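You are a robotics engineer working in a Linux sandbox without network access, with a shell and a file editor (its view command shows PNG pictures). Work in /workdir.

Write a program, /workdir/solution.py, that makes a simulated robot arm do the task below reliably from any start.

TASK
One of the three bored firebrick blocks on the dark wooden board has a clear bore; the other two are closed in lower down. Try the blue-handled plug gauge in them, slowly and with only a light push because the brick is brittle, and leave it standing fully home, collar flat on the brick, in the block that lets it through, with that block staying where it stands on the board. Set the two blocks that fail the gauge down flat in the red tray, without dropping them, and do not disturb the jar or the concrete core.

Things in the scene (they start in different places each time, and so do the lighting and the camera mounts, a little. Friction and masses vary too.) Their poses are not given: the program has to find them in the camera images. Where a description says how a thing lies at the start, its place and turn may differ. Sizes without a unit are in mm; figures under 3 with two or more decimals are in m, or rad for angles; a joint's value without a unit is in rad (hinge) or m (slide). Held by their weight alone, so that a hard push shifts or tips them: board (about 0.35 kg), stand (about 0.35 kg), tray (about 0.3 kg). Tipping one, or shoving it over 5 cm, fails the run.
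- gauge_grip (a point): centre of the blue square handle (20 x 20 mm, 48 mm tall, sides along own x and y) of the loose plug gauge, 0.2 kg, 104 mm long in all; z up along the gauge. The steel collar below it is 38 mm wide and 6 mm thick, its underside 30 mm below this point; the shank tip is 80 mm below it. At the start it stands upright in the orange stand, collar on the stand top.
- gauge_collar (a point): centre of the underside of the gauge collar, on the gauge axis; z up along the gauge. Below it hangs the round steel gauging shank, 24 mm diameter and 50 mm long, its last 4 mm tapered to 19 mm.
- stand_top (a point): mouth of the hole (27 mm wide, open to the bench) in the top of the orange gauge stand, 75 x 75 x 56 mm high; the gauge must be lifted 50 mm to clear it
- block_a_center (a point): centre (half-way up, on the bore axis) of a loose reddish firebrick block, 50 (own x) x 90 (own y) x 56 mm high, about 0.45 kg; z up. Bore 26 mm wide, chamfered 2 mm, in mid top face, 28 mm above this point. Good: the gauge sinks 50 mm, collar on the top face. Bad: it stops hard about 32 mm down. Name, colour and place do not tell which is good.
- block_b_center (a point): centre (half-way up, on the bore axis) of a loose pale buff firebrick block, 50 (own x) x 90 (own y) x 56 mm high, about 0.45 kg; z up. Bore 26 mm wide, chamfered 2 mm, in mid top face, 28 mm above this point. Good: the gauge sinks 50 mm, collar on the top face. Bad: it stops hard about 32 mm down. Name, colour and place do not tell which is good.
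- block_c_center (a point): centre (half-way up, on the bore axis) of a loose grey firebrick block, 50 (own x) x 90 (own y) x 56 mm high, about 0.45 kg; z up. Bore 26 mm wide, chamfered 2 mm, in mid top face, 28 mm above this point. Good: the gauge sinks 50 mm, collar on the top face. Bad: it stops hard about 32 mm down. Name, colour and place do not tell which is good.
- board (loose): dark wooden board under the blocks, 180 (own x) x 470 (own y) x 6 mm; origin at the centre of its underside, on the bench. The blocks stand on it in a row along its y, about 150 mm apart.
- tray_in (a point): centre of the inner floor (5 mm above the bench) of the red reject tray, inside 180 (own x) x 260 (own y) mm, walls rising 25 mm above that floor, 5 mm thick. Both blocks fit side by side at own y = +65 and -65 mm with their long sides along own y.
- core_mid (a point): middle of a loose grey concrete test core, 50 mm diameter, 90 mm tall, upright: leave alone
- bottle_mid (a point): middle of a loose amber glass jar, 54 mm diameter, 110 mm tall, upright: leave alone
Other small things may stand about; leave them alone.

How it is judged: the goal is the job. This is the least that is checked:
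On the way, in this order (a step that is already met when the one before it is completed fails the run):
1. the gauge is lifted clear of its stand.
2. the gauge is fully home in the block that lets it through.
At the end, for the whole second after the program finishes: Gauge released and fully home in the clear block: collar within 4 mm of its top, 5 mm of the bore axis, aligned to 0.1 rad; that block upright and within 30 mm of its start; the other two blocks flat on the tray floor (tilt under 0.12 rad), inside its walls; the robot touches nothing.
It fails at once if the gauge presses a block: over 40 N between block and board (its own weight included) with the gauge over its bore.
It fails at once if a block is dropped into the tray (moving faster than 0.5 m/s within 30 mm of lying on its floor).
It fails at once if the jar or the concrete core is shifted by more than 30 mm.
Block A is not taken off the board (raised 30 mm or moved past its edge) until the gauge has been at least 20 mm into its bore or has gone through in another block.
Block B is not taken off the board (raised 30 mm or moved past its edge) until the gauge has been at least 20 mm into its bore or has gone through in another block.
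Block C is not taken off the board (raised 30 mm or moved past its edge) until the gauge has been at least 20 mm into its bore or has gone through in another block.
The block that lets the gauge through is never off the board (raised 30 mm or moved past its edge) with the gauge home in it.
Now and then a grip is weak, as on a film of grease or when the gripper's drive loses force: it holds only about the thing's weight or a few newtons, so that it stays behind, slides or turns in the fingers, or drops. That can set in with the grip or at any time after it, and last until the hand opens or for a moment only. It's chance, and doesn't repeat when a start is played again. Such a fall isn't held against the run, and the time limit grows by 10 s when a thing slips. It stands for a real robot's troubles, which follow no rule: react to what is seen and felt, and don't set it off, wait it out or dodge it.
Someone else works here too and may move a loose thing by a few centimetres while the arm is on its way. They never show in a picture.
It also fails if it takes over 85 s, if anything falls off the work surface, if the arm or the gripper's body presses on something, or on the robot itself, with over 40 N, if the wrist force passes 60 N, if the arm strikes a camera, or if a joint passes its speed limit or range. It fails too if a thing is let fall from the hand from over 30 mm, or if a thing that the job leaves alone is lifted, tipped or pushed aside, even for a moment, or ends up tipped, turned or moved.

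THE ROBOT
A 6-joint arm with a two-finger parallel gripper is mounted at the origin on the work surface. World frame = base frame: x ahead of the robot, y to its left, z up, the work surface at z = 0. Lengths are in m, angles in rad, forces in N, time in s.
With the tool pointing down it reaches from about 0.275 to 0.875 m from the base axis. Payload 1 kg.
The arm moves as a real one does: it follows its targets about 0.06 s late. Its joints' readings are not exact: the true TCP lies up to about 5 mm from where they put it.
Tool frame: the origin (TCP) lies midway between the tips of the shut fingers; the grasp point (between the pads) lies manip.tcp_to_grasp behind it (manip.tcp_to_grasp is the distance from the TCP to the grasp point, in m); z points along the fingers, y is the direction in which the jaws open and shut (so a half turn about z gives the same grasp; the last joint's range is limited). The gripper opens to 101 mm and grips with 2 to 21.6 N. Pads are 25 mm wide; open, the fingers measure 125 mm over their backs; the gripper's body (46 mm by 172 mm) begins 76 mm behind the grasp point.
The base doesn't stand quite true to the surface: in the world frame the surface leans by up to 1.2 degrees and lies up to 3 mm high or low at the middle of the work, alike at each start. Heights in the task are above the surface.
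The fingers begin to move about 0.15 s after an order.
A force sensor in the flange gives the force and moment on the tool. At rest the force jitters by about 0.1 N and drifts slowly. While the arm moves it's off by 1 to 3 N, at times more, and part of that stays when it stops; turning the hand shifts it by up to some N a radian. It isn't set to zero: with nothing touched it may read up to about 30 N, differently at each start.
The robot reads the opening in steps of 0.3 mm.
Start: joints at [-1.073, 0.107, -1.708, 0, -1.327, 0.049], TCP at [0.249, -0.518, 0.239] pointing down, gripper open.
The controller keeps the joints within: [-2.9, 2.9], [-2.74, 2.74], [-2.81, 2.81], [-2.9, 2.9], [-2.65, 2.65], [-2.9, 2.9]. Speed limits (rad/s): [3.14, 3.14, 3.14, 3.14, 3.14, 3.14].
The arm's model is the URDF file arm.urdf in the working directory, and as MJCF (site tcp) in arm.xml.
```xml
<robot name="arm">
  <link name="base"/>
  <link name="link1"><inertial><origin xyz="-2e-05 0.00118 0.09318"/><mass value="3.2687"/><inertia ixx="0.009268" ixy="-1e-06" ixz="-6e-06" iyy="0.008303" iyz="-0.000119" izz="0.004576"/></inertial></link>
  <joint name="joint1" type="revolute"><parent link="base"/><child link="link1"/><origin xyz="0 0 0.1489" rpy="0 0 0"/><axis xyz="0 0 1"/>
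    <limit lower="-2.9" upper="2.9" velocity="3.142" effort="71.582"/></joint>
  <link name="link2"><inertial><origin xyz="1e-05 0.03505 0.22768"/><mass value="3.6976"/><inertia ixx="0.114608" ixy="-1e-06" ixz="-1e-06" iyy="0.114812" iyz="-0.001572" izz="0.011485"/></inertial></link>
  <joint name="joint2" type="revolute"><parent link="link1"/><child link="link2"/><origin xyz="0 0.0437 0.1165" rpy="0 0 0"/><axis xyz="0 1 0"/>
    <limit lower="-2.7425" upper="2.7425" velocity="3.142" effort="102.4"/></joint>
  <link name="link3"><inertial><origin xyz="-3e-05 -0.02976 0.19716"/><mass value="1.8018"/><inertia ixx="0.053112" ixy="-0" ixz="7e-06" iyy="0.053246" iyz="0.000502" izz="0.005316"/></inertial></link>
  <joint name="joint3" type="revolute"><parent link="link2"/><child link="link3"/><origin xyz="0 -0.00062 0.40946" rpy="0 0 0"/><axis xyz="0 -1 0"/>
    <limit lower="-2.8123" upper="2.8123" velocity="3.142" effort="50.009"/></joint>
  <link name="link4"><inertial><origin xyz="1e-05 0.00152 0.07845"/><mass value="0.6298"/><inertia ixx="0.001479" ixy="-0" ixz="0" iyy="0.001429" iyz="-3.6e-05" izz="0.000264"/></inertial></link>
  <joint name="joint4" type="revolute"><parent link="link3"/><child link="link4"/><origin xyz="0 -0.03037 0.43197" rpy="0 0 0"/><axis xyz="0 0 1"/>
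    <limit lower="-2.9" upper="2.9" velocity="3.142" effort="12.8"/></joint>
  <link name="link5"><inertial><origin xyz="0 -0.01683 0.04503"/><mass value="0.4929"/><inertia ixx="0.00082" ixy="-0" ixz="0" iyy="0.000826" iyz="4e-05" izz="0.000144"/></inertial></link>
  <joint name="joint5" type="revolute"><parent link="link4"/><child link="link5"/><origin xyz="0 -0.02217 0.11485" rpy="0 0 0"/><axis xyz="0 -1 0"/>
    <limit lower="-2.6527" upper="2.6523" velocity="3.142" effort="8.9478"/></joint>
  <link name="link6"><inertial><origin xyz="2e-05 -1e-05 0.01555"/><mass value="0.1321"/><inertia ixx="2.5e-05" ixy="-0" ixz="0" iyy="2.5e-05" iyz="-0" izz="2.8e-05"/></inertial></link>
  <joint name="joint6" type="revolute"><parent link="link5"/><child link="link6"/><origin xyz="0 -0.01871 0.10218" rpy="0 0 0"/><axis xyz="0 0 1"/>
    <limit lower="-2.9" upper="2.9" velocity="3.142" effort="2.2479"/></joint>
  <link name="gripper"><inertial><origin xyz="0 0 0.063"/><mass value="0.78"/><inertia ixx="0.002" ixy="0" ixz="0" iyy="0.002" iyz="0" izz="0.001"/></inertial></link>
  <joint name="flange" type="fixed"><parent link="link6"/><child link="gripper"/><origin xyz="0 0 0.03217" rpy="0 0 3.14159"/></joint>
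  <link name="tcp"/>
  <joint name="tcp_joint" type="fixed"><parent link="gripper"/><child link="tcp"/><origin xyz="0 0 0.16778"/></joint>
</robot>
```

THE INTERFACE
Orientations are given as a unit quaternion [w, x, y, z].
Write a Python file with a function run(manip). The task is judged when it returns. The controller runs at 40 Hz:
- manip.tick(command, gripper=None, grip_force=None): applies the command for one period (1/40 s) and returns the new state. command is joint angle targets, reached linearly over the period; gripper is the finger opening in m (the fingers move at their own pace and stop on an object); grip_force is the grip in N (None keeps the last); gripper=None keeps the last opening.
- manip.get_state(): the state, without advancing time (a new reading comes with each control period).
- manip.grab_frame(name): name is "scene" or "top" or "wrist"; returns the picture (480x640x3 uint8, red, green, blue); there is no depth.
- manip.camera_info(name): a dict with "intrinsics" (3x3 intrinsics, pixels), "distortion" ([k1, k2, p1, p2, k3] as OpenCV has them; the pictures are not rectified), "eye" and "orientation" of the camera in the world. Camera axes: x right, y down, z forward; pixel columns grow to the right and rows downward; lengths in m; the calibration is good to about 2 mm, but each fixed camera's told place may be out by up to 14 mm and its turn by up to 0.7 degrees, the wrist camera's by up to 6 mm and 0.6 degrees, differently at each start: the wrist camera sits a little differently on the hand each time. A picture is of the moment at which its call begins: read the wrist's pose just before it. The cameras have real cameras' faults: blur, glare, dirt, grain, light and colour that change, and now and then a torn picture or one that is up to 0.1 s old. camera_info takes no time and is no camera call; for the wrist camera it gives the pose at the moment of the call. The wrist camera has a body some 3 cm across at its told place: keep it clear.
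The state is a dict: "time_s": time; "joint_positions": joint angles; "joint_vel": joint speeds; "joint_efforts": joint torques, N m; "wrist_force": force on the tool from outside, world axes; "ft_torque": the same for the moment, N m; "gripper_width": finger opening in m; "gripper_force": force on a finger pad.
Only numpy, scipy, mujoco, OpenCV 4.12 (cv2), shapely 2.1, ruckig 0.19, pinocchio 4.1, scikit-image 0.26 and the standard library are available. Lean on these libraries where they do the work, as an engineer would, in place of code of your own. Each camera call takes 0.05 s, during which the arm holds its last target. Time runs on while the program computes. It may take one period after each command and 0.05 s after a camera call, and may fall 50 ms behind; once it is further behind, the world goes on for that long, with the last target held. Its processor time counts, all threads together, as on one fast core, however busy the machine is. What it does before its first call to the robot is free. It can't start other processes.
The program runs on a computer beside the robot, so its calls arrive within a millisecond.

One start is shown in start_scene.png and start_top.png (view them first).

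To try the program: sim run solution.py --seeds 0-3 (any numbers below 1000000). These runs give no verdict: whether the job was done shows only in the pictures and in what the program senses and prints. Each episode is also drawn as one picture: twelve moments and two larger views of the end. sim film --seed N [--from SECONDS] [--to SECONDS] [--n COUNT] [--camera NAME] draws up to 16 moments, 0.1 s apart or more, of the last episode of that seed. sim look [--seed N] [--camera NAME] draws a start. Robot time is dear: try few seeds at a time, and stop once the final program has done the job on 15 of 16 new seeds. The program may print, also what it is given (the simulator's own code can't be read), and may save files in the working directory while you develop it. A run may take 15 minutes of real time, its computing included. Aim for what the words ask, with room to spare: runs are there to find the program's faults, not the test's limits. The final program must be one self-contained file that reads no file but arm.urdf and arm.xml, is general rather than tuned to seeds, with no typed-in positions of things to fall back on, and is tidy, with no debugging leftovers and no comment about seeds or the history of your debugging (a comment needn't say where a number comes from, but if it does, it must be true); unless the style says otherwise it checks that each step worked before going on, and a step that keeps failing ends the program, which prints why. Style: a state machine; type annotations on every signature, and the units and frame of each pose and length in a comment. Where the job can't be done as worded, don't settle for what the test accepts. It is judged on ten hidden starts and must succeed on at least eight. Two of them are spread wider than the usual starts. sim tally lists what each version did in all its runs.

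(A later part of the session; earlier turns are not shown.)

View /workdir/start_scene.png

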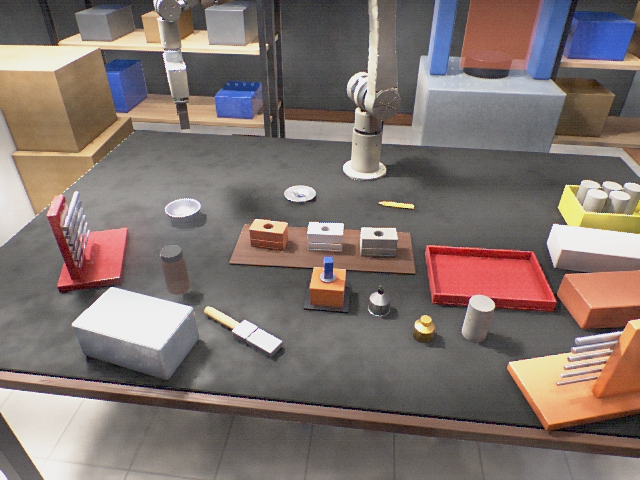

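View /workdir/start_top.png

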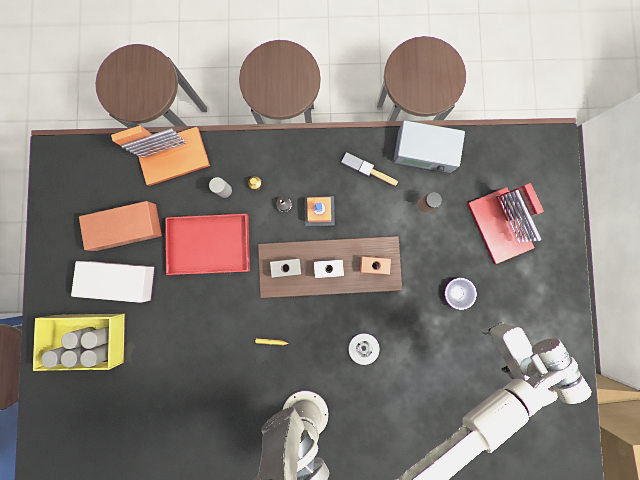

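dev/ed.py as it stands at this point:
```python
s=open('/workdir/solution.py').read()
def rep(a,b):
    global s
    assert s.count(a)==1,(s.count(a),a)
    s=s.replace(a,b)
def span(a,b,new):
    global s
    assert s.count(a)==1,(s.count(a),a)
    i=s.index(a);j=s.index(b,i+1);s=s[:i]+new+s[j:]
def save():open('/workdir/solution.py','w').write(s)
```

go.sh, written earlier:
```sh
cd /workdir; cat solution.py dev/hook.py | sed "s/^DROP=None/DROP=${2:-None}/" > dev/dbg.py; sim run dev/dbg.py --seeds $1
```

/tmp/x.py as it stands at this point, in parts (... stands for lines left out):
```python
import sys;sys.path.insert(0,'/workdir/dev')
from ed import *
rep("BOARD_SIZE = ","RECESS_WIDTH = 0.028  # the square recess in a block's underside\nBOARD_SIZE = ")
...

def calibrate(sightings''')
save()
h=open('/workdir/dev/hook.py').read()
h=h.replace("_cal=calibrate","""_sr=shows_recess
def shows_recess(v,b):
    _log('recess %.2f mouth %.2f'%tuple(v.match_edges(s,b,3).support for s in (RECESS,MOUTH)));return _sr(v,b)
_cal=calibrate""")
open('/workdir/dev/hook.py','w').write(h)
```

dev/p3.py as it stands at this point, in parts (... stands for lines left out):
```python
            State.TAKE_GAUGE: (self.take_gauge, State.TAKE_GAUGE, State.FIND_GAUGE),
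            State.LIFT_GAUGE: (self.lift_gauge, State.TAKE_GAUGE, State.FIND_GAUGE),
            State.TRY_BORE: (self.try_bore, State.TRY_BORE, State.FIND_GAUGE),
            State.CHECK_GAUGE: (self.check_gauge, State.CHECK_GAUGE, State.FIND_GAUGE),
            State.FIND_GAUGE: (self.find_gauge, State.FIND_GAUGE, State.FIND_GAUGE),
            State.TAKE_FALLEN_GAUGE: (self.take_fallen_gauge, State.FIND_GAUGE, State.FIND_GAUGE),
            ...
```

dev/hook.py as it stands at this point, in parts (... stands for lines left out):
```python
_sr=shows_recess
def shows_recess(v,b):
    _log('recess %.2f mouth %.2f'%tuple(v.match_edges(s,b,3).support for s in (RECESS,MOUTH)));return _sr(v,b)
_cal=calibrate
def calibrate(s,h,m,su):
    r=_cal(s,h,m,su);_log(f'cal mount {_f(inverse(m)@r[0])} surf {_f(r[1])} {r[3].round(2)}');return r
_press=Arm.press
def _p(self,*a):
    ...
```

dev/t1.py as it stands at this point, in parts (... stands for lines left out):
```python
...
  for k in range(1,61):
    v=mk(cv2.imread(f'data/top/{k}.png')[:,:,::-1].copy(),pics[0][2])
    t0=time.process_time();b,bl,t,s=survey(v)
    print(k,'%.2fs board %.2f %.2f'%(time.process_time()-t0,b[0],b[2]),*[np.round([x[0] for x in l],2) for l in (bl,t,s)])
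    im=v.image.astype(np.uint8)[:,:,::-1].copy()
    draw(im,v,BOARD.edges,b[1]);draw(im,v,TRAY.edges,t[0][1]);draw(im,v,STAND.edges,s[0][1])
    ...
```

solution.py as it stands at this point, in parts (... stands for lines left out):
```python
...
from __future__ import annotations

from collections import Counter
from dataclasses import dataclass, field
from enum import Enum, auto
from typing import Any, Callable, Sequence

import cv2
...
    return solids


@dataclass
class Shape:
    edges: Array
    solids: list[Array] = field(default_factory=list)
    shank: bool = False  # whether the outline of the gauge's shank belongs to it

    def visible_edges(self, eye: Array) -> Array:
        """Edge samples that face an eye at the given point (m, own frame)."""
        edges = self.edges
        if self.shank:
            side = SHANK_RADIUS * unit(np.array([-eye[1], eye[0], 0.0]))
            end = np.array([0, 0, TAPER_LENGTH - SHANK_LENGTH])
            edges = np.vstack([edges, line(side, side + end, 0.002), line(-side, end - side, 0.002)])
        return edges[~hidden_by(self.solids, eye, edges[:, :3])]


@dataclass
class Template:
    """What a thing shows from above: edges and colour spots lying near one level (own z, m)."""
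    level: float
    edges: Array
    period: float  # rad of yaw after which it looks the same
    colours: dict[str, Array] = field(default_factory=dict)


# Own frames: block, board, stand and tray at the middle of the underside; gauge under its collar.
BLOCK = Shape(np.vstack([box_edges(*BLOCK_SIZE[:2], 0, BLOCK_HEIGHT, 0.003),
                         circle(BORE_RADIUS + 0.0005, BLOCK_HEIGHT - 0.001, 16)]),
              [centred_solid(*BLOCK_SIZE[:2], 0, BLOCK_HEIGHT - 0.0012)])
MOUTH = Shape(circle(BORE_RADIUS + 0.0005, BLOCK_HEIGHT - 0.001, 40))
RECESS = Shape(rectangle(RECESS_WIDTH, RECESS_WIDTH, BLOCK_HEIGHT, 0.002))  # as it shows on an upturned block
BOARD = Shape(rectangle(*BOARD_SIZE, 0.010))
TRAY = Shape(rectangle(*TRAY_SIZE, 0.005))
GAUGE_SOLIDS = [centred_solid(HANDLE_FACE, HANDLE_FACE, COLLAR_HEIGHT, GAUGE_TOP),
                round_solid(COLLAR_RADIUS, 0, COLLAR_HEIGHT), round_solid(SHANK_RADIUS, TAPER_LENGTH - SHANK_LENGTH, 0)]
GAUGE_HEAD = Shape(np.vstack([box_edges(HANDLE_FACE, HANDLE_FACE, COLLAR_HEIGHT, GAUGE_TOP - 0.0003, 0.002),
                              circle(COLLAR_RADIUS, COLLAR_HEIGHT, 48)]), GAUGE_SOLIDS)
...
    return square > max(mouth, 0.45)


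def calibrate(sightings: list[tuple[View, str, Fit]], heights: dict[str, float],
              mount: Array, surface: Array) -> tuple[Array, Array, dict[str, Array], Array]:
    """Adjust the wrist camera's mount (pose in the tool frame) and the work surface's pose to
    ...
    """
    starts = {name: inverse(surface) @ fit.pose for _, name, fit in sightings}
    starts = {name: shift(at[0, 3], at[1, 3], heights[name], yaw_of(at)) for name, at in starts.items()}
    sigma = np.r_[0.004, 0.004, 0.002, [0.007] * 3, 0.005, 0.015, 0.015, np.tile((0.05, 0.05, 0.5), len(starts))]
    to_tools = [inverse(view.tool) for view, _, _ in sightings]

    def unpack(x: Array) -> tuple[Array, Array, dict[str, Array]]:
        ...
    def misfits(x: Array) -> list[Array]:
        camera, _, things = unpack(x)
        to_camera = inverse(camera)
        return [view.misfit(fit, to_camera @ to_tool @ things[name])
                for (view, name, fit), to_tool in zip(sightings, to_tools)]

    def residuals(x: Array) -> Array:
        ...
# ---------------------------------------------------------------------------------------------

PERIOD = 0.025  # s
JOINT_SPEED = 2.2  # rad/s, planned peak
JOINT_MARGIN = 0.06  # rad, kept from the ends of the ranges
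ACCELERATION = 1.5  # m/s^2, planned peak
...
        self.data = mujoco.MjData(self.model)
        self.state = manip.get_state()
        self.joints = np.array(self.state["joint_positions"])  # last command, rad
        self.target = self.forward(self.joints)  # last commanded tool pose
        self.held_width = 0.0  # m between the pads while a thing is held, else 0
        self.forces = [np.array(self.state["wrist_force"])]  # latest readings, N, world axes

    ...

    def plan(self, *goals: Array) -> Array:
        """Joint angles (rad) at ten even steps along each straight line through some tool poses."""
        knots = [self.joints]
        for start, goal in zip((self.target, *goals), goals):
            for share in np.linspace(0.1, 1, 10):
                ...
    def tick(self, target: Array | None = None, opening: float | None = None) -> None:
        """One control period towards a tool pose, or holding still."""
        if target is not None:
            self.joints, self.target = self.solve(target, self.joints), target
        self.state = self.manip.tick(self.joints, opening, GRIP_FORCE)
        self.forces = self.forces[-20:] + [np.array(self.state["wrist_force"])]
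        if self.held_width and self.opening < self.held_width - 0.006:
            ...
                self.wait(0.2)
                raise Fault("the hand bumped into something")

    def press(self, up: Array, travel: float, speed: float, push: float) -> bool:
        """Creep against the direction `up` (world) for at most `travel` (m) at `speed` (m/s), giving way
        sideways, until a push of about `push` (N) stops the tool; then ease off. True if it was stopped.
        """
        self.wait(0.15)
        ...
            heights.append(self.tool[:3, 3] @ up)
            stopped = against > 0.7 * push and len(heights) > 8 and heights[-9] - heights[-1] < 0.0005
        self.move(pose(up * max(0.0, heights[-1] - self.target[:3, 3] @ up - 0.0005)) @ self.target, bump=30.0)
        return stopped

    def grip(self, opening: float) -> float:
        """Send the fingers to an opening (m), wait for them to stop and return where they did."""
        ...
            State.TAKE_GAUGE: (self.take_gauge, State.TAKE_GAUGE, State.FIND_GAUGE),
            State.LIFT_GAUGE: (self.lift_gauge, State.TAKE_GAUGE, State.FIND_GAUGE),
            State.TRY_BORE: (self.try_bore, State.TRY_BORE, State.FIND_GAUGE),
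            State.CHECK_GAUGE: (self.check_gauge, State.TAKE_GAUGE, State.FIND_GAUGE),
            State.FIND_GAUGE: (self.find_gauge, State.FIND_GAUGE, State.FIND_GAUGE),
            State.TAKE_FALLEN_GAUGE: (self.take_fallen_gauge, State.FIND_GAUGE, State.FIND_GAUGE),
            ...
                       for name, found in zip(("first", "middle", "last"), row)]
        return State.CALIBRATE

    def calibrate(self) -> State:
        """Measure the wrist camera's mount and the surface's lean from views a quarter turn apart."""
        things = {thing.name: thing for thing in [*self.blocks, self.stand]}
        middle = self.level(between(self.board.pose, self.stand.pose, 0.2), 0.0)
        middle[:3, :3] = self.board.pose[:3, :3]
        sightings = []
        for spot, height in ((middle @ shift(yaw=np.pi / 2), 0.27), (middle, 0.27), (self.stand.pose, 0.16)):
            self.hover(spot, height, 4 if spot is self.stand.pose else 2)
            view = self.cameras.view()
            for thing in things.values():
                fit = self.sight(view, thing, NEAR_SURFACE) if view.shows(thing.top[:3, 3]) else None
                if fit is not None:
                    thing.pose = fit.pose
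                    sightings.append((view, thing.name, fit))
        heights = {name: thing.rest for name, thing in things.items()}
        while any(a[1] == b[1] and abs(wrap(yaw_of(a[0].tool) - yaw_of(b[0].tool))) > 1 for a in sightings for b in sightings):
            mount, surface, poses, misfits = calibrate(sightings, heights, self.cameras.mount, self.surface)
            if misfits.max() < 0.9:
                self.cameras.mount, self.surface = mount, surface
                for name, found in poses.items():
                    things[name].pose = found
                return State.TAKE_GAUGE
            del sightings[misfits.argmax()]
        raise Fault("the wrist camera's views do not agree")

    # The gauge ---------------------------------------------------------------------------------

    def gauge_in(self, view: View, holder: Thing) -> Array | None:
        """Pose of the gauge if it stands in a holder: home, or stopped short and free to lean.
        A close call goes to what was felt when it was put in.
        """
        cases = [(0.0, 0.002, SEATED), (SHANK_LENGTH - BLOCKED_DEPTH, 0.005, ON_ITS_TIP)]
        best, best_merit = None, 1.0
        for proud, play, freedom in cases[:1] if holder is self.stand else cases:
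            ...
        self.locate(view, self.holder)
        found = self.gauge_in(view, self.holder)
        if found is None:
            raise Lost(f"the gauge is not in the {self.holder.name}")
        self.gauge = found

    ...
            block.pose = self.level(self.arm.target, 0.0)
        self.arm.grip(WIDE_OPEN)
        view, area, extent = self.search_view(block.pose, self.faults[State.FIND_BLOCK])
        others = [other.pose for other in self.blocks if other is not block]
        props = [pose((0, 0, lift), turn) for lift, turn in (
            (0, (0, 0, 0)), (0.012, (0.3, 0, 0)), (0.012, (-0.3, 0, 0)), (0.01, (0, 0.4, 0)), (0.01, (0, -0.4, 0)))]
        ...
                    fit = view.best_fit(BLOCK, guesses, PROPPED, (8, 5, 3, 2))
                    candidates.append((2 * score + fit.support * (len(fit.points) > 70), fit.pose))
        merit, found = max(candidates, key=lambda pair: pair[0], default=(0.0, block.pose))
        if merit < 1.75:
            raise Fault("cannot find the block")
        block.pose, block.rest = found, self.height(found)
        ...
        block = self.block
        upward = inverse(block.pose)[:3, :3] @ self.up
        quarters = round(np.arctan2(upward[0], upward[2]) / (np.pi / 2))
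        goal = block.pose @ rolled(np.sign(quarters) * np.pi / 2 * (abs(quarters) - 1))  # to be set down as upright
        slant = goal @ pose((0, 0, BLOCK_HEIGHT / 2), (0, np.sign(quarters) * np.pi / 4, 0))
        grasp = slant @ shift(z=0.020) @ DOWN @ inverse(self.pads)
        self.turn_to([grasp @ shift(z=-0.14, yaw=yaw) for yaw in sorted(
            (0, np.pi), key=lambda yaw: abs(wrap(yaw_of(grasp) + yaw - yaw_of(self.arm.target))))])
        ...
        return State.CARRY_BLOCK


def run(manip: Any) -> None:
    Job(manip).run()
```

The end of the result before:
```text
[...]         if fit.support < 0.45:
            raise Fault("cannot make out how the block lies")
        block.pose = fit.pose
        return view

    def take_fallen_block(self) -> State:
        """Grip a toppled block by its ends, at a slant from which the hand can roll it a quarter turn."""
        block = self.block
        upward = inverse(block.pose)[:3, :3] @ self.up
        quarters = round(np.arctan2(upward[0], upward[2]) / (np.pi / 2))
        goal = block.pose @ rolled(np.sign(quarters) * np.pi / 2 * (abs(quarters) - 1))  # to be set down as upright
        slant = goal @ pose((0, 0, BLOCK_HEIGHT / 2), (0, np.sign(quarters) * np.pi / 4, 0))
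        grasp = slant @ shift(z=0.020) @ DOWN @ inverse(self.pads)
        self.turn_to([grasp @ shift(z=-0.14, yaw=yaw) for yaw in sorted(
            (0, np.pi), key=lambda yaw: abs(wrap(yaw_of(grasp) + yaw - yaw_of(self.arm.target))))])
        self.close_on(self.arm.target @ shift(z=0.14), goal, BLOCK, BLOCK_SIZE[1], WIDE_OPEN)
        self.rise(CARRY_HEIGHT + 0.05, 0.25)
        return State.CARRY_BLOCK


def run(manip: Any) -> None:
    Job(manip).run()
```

```bash
cd /workdir; cat > /tmp/x.py <<'E'
import sys;sys.path.insert(0,'/workdir/dev')
from ed import *
span("        slant = goal @ pose(","def run(manip",'''        side = np.sign(quarters)
        slant = goal @ pose((0, 0, BLOCK_HEIGHT / 2), (0, side * 0.96, 0)) @ shift(z=0.018)
        # The camera stays on the hand's high side here, and the hand then leans towards the base.
        grasp = slant @ shift(yaw=np.pi * (side < 0)) @ DOWN @ inverse(self.pads)
        self.turn_to([grasp @ shift(z=-0.14)])
        self.close_on(grasp, goal, BLOCK, BLOCK_SIZE[1], WIDE_OPEN)
        self.rise(CARRY_HEIGHT + 0.05, 0.2)
        upright = self.level(self.tray.pose, CARRY_HEIGHT)
        upright[:2, 3] = goal[:2, 3]
        tools = [upright @ shift(yaw=yaw) @ inverse(self.in_hand) for yaw in (0, np.pi)]
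        self.turn_to(sorted(tools, key=lambda tool: -tool[:3, 2] @ self.tray.pose[:3, 3]))
        return State.CARRY_BLOCK


''')
rep("goal = block.pose @ rolled(np.sign(quarters) * np.pi / 2 * (abs(quarters) - 1))  # to be set down as upright\n        side = np.sign(quarters)\n",
"side = np.sign(quarters)\n        goal = block.pose @ rolled((quarters - side) * np.pi / 2)  # the frame to be set down upright\n")
rep("if merit < 1.75:","if merit < 1.95:")
rep("        others = [other.pose for","        if view.tool is not None and view.shows(self.tray.top[:3, 3]):\n            with suppress(Fault):\n                self.locate_tray(view)\n        others = [other.pose for")
rep("from dataclasses","from contextlib import suppress\nfrom dataclasses")
rep("State.CHECK_GAUGE: (self.check_gauge, State.TAKE_GAUGE,","State.CHECK_GAUGE: (self.check_gauge, State.CHECK_GAUGE,")
rep('''            raise Lost(f"the gauge is not in the {self.holder.name}")''','''            raise (Lost if doubts else Fault)(f"cannot see the gauge in the {self.holder.name}")''')
rep("            self.joints, self.target = self.solve(target, self.joints), target\n","""            self.target = target
            self.solution = self.solve(target, self.solution)
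        step = self.solution - self.joints
        self.joints = self.joints + step / max(1.0, np.abs(step).max() / (JOINT_SPEED_CAP * PERIOD))
""")
rep("        self.target = self.forward(self.joints)  # last commanded tool pose\n","        self.target = self.forward(self.joints)  # tool pose being followed\n        self.solution = self.joints  # rad, the joint angles that give it\n")
rep("knots = [self.joints]","knots = [self.solution]")
rep("JOINT_SPEED = 2.2  # rad/s, planned peak","JOINT_SPEED, JOINT_SPEED_CAP = 2.2, 2.6  # rad/s: planned peak, and the most ever commanded")
span("    def calibrate(self)","    # The gauge ---",'''    def calibrate(self) -> State:
        """Measure the wrist camera's mount and the surface's lean from views a quarter turn apart."""
        things = {thing.name: thing for thing in [*self.blocks, self.stand]}
        surveyed = {name: thing.pose[:3, 3] for name, thing in things.items()}
        middle = self.board.pose.copy()
        middle[:3, 3] += 0.2 * (self.stand.pose[:3, 3] - middle[:3, 3])
        sightings = []
        for spot, height, ways in ((middle @ shift(yaw=np.pi / 2), 0.27, 2), (middle, 0.27, 2), (self.stand.pose, 0.16, 4)):
            self.hover(spot, height, ways)
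            view = self.cameras.view()
            for thing in things.values():
                fit = self.sight(view, thing, NEAR_SURFACE) if view.shows(thing.top[:3, 3]) else None
                if fit is not None:
                    thing.pose = fit.pose
                    sightings.append(Sighting(view, thing.name, thing.rest, fit))
        while any(a.name == b.name and abs(wrap(yaw_of(a.view.tool) - yaw_of(b.view.tool))) > 1
                  for a, b in combinations(sightings, 2)):
            mount, surface, poses, misfits = adjust_mount(sightings, self.cameras.mount, self.surface)
            if misfits.max() < 0.9:
                break
            del sightings[misfits.argmax()]
        else:
            raise Fault("the wrist camera's views do not agree")
        self.cameras.mount, self.surface = mount, surface
        for name, found in poses.items():
            things[name].pose = found
        survey_error = np.median([found[:3, 3] - surveyed[name] for name, found in poses.items()], axis=0)
        for thing in (self.board, self.tray):
            thing.pose = self.level(pose(survey_error) @ thing.pose, 0.0)
        return State.TAKE_GAUGE

''')
span("def calibrate(sightings","    sigma = np.r_",'''@dataclass
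class Sighting:
    view: View
    name: str
    rest: float  # m, the thing's underside above the work surface
    fit: Fit


def adjust_mount(sightings: list[Sighting], mount: Array,
                 surface: Array) -> tuple[Array, Array, dict[str, Array], Array]:
    """Adjust the wrist camera's mount (pose in the tool frame) and the work surface's pose to sightings.

    Returns the mount, the surface, the things' poses and each sighting's median misfit (pixels).
    """
    starts = {}
    for sighting in sightings:
        local = inverse(surface) @ sighting.fit.pose
        starts[sighting.name] = shift(local[0, 3], local[1, 3], sighting.rest, yaw_of(local))
    # Unknowns, in sigmas: the mount's offset and turn, the surface's height and lean, each thing's x, y and yaw.
''')
rep("[inverse(view.tool) for view, _, _ in sightings]","[inverse(sighting.view.tool) for sighting in sightings]")
rep('''[view.misfit(fit, to_camera @ to_tool @ things[name])
                for (view, name, fit), to_tool in''','''[seen.view.misfit(seen.fit, to_camera @ to_tool @ things[seen.name])
                for seen, to_tool in''')
rep("from typing","from itertools import combinations\nfrom typing")
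rep("def press(self, up: Array, travel: float, speed: float, push: float) -> bool:","def press(self, up: Array, travel: float, speed: float, push: float) -> None:")
rep("then ease off. True if it was stopped.","then ease off.")
rep("        return stopped\n","")
rep("a side`","") if False else None
save()
h=open('/workdir/dev/hook.py').read()
h=h.replace("_cal=calibrate\ndef calibrate(s,h,m,su):\n    r=_cal(s,h,m,su)","_cal=adjust_mount\ndef adjust_mount(s,m,su):\n    r=_cal(s,m,su)")
open('/workdir/dev/hook.py','w').write(h)
E
python3 /tmp/x.py; awk 'length>120{print FILENAME": "FNR": "length}' solution.py; wc -l solution.py
for s in $(seq 1 12); do f=$(sim look --seed $s --camera scene | awk '{print $2}'); mv $f data/sc/$s.png; done
cat > dev/t8.py <<'E'
from t1 import *
for k in range(1,13):
    v=mk(cv2.imread(f'data/sc/{k}.png')[:,:,::-1].copy(),pics[4][2]);b,bl,t,s=survey(v)
    print(k,'board %.2f %.2f'%(b[0],b[2]),*[np.round([x[0] for x in l],2) for l in (bl,t,s)],[x[1][:2,3].round(2).tolist() for x in (*bl[:3],t[0],s[0])])
E
python3 dev/t8.py; sh dev/go.sh 10-11 "('place_block',1,0.45)"
```

```text
solution.py: 284: 125
solution.py: 326: 124
solution.py: 383: 124
solution.py: 657: 122
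solution.py: 878: 123
solution.py: 915: 125
solution.py: 930: 124
solution.py: 1113: 121
solution.py: 1117: 122
solution.py: 1320: 125
1347 solution.py
1 board 0.56 0.69 [0.83 0.47 0.43 0.39] [0.79 0.46] [0.56 0.45] [[0.49, -0.03], [0.47, 0.15], [0.46, 0.31], [0.48, 0.24], [0.69, -0.21]]
2 board 0.51 0.53 [0.79 0.42 0.4  0.4 ] [0.79 0.45] [0.63 0.47] [[0.5, 0.09], [0.41, 0.43], [0.47, 0.49], [0.45, 0.36], [0.69, 0.08]]
3 board 0.53 0.62 [0.69 0.66 0.55 0.41] [0.8  0.45] [0.71 0.46] [[0.47, 0.01], [0.46, -0.28], [0.49, -0.15], [0.5, 0.26], [0.7, 0.02]]
4 board 0.54 0.59 [0.41 0.41 0.37 0.3 ] [0.75 0.51] [0.54 0.48] [[0.46, 0.34], [0.47, 0.2], [0.46, 0.27], [0.48, 0.29], [0.71, 0.07]]
5 board 0.57 0.63 [0.48 0.38 0.36 0.36] [0.73 0.46] [0.6  0.45] [[0.83, 0.46], [0.88, 0.41], [0.72, 0.71], [0.58, 0.25], [0.69, 0.0]]
6 board 0.55 0.62 [0.8  0.45 0.42 0.38] [0.78 0.44] [0.59 0.46] [[0.48, -0.0], [0.53, 0.16], [0.58, 0.08], [0.55, 0.24], [0.73, 0.02]]
7 board 0.51 0.73 [0.68 0.63 0.56 0.4 ] [0.68 0.47] [0.73 0.47] [[0.46, 0.03], [0.46, -0.26], [0.49, -0.12], [0.59, 0.31], [0.7, 0.04]]
8 board 0.54 0.58 [0.47 0.42 0.39 0.31] [0.7  0.48] [0.64 0.47] [[0.42, 0.24], [0.41, 0.39], [0.42, 0.31], [0.46, 0.32], [0.74, -0.05]]
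9 board 0.54 0.64 [0.81 0.74 0.71 0.39] [0.8  0.48] [0.57 0.47] [[0.51, 0.04], [0.55, -0.25], [0.52, -0.11], [0.4, 0.28], [0.75, -0.02]]
10 board 0.53 0.53 [0.48 0.45 0.43 0.37] [0.8  0.49] [0.68 0.46] [[0.45, 0.24], [0.46, 0.4], [0.46, 0.33], [0.48, 0.32], [0.64, 0.03]]
11 board 0.56 0.76 [0.79 0.76 0.74 0.35] [0.76 0.49] [0.69 0.5 ] [[0.44, -0.29], [0.48, -0.02], [0.49, -0.16], [0.52, 0.22], [0.64, -0.02]]
12 board 0.52 0.48 [0.4  0.38 0.35 0.31] [0.7  0.49] [0.57 0.42] [[0.54, 0.21], [0.56, 0.37], [0.55, 0.28], [0.58, 0.29], [0.67, -0.11]]
seed 10: ran (74.03 s, 1.12 s of it while the program computed)
  peaks (forces smoothed over 0.04 s; joint_speed as a share of its limit): {'wrist_N': 6.83, 'joint_speed': 0.69}
  printed:
     16.1 s  the gauge stops 51 mm down in the first block
     25.5 s  PLACE_BLOCK: the thing slipped out of the fingers
     41.2 s  CHECK_TRAY: the middle block does not lie upright in the tray
     72.5 s  done: the gauge is home and both closed blocks are in the tray
    record 18
seed 11: ran (42.93 s, 1.5 s of it while the program computed)
  peaks (forces smoothed over 0.04 s; joint_speed as a share of its limit): {'wrist_N': 7.49, 'joint_speed': 0.69}
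  printed:
     15.1 s  the gauge stops 33 mm down in the first block
     22.4 s  the gauge stops 51 mm down in the middle block
     30.4 s  PLACE_BLOCK: the thing slipped out of the fingers
     33.7 s  TAKE_FALLEN_BLOCK: a pose is out of the arm's reach
     36.2 s  TAKE_FALLEN_BLOCK: a pose is out of the arm's reach
     38.8 s  TAKE_FALLEN_BLOCK: a pose is out of the arm's reach
     41.4 s  TAKE_FALLEN_BLOCK: a pose is out of the arm's reach
     41.4 s  giving up: TAKE_FALLEN_BLOCK keeps failing (a pose is out of the arm's reach)
    record 17
seed 10 drawn, picture: /workdir/pics/film_22_10.png
seed 11 drawn, picture: /workdir/pics/film_22_11.png
2 run
```

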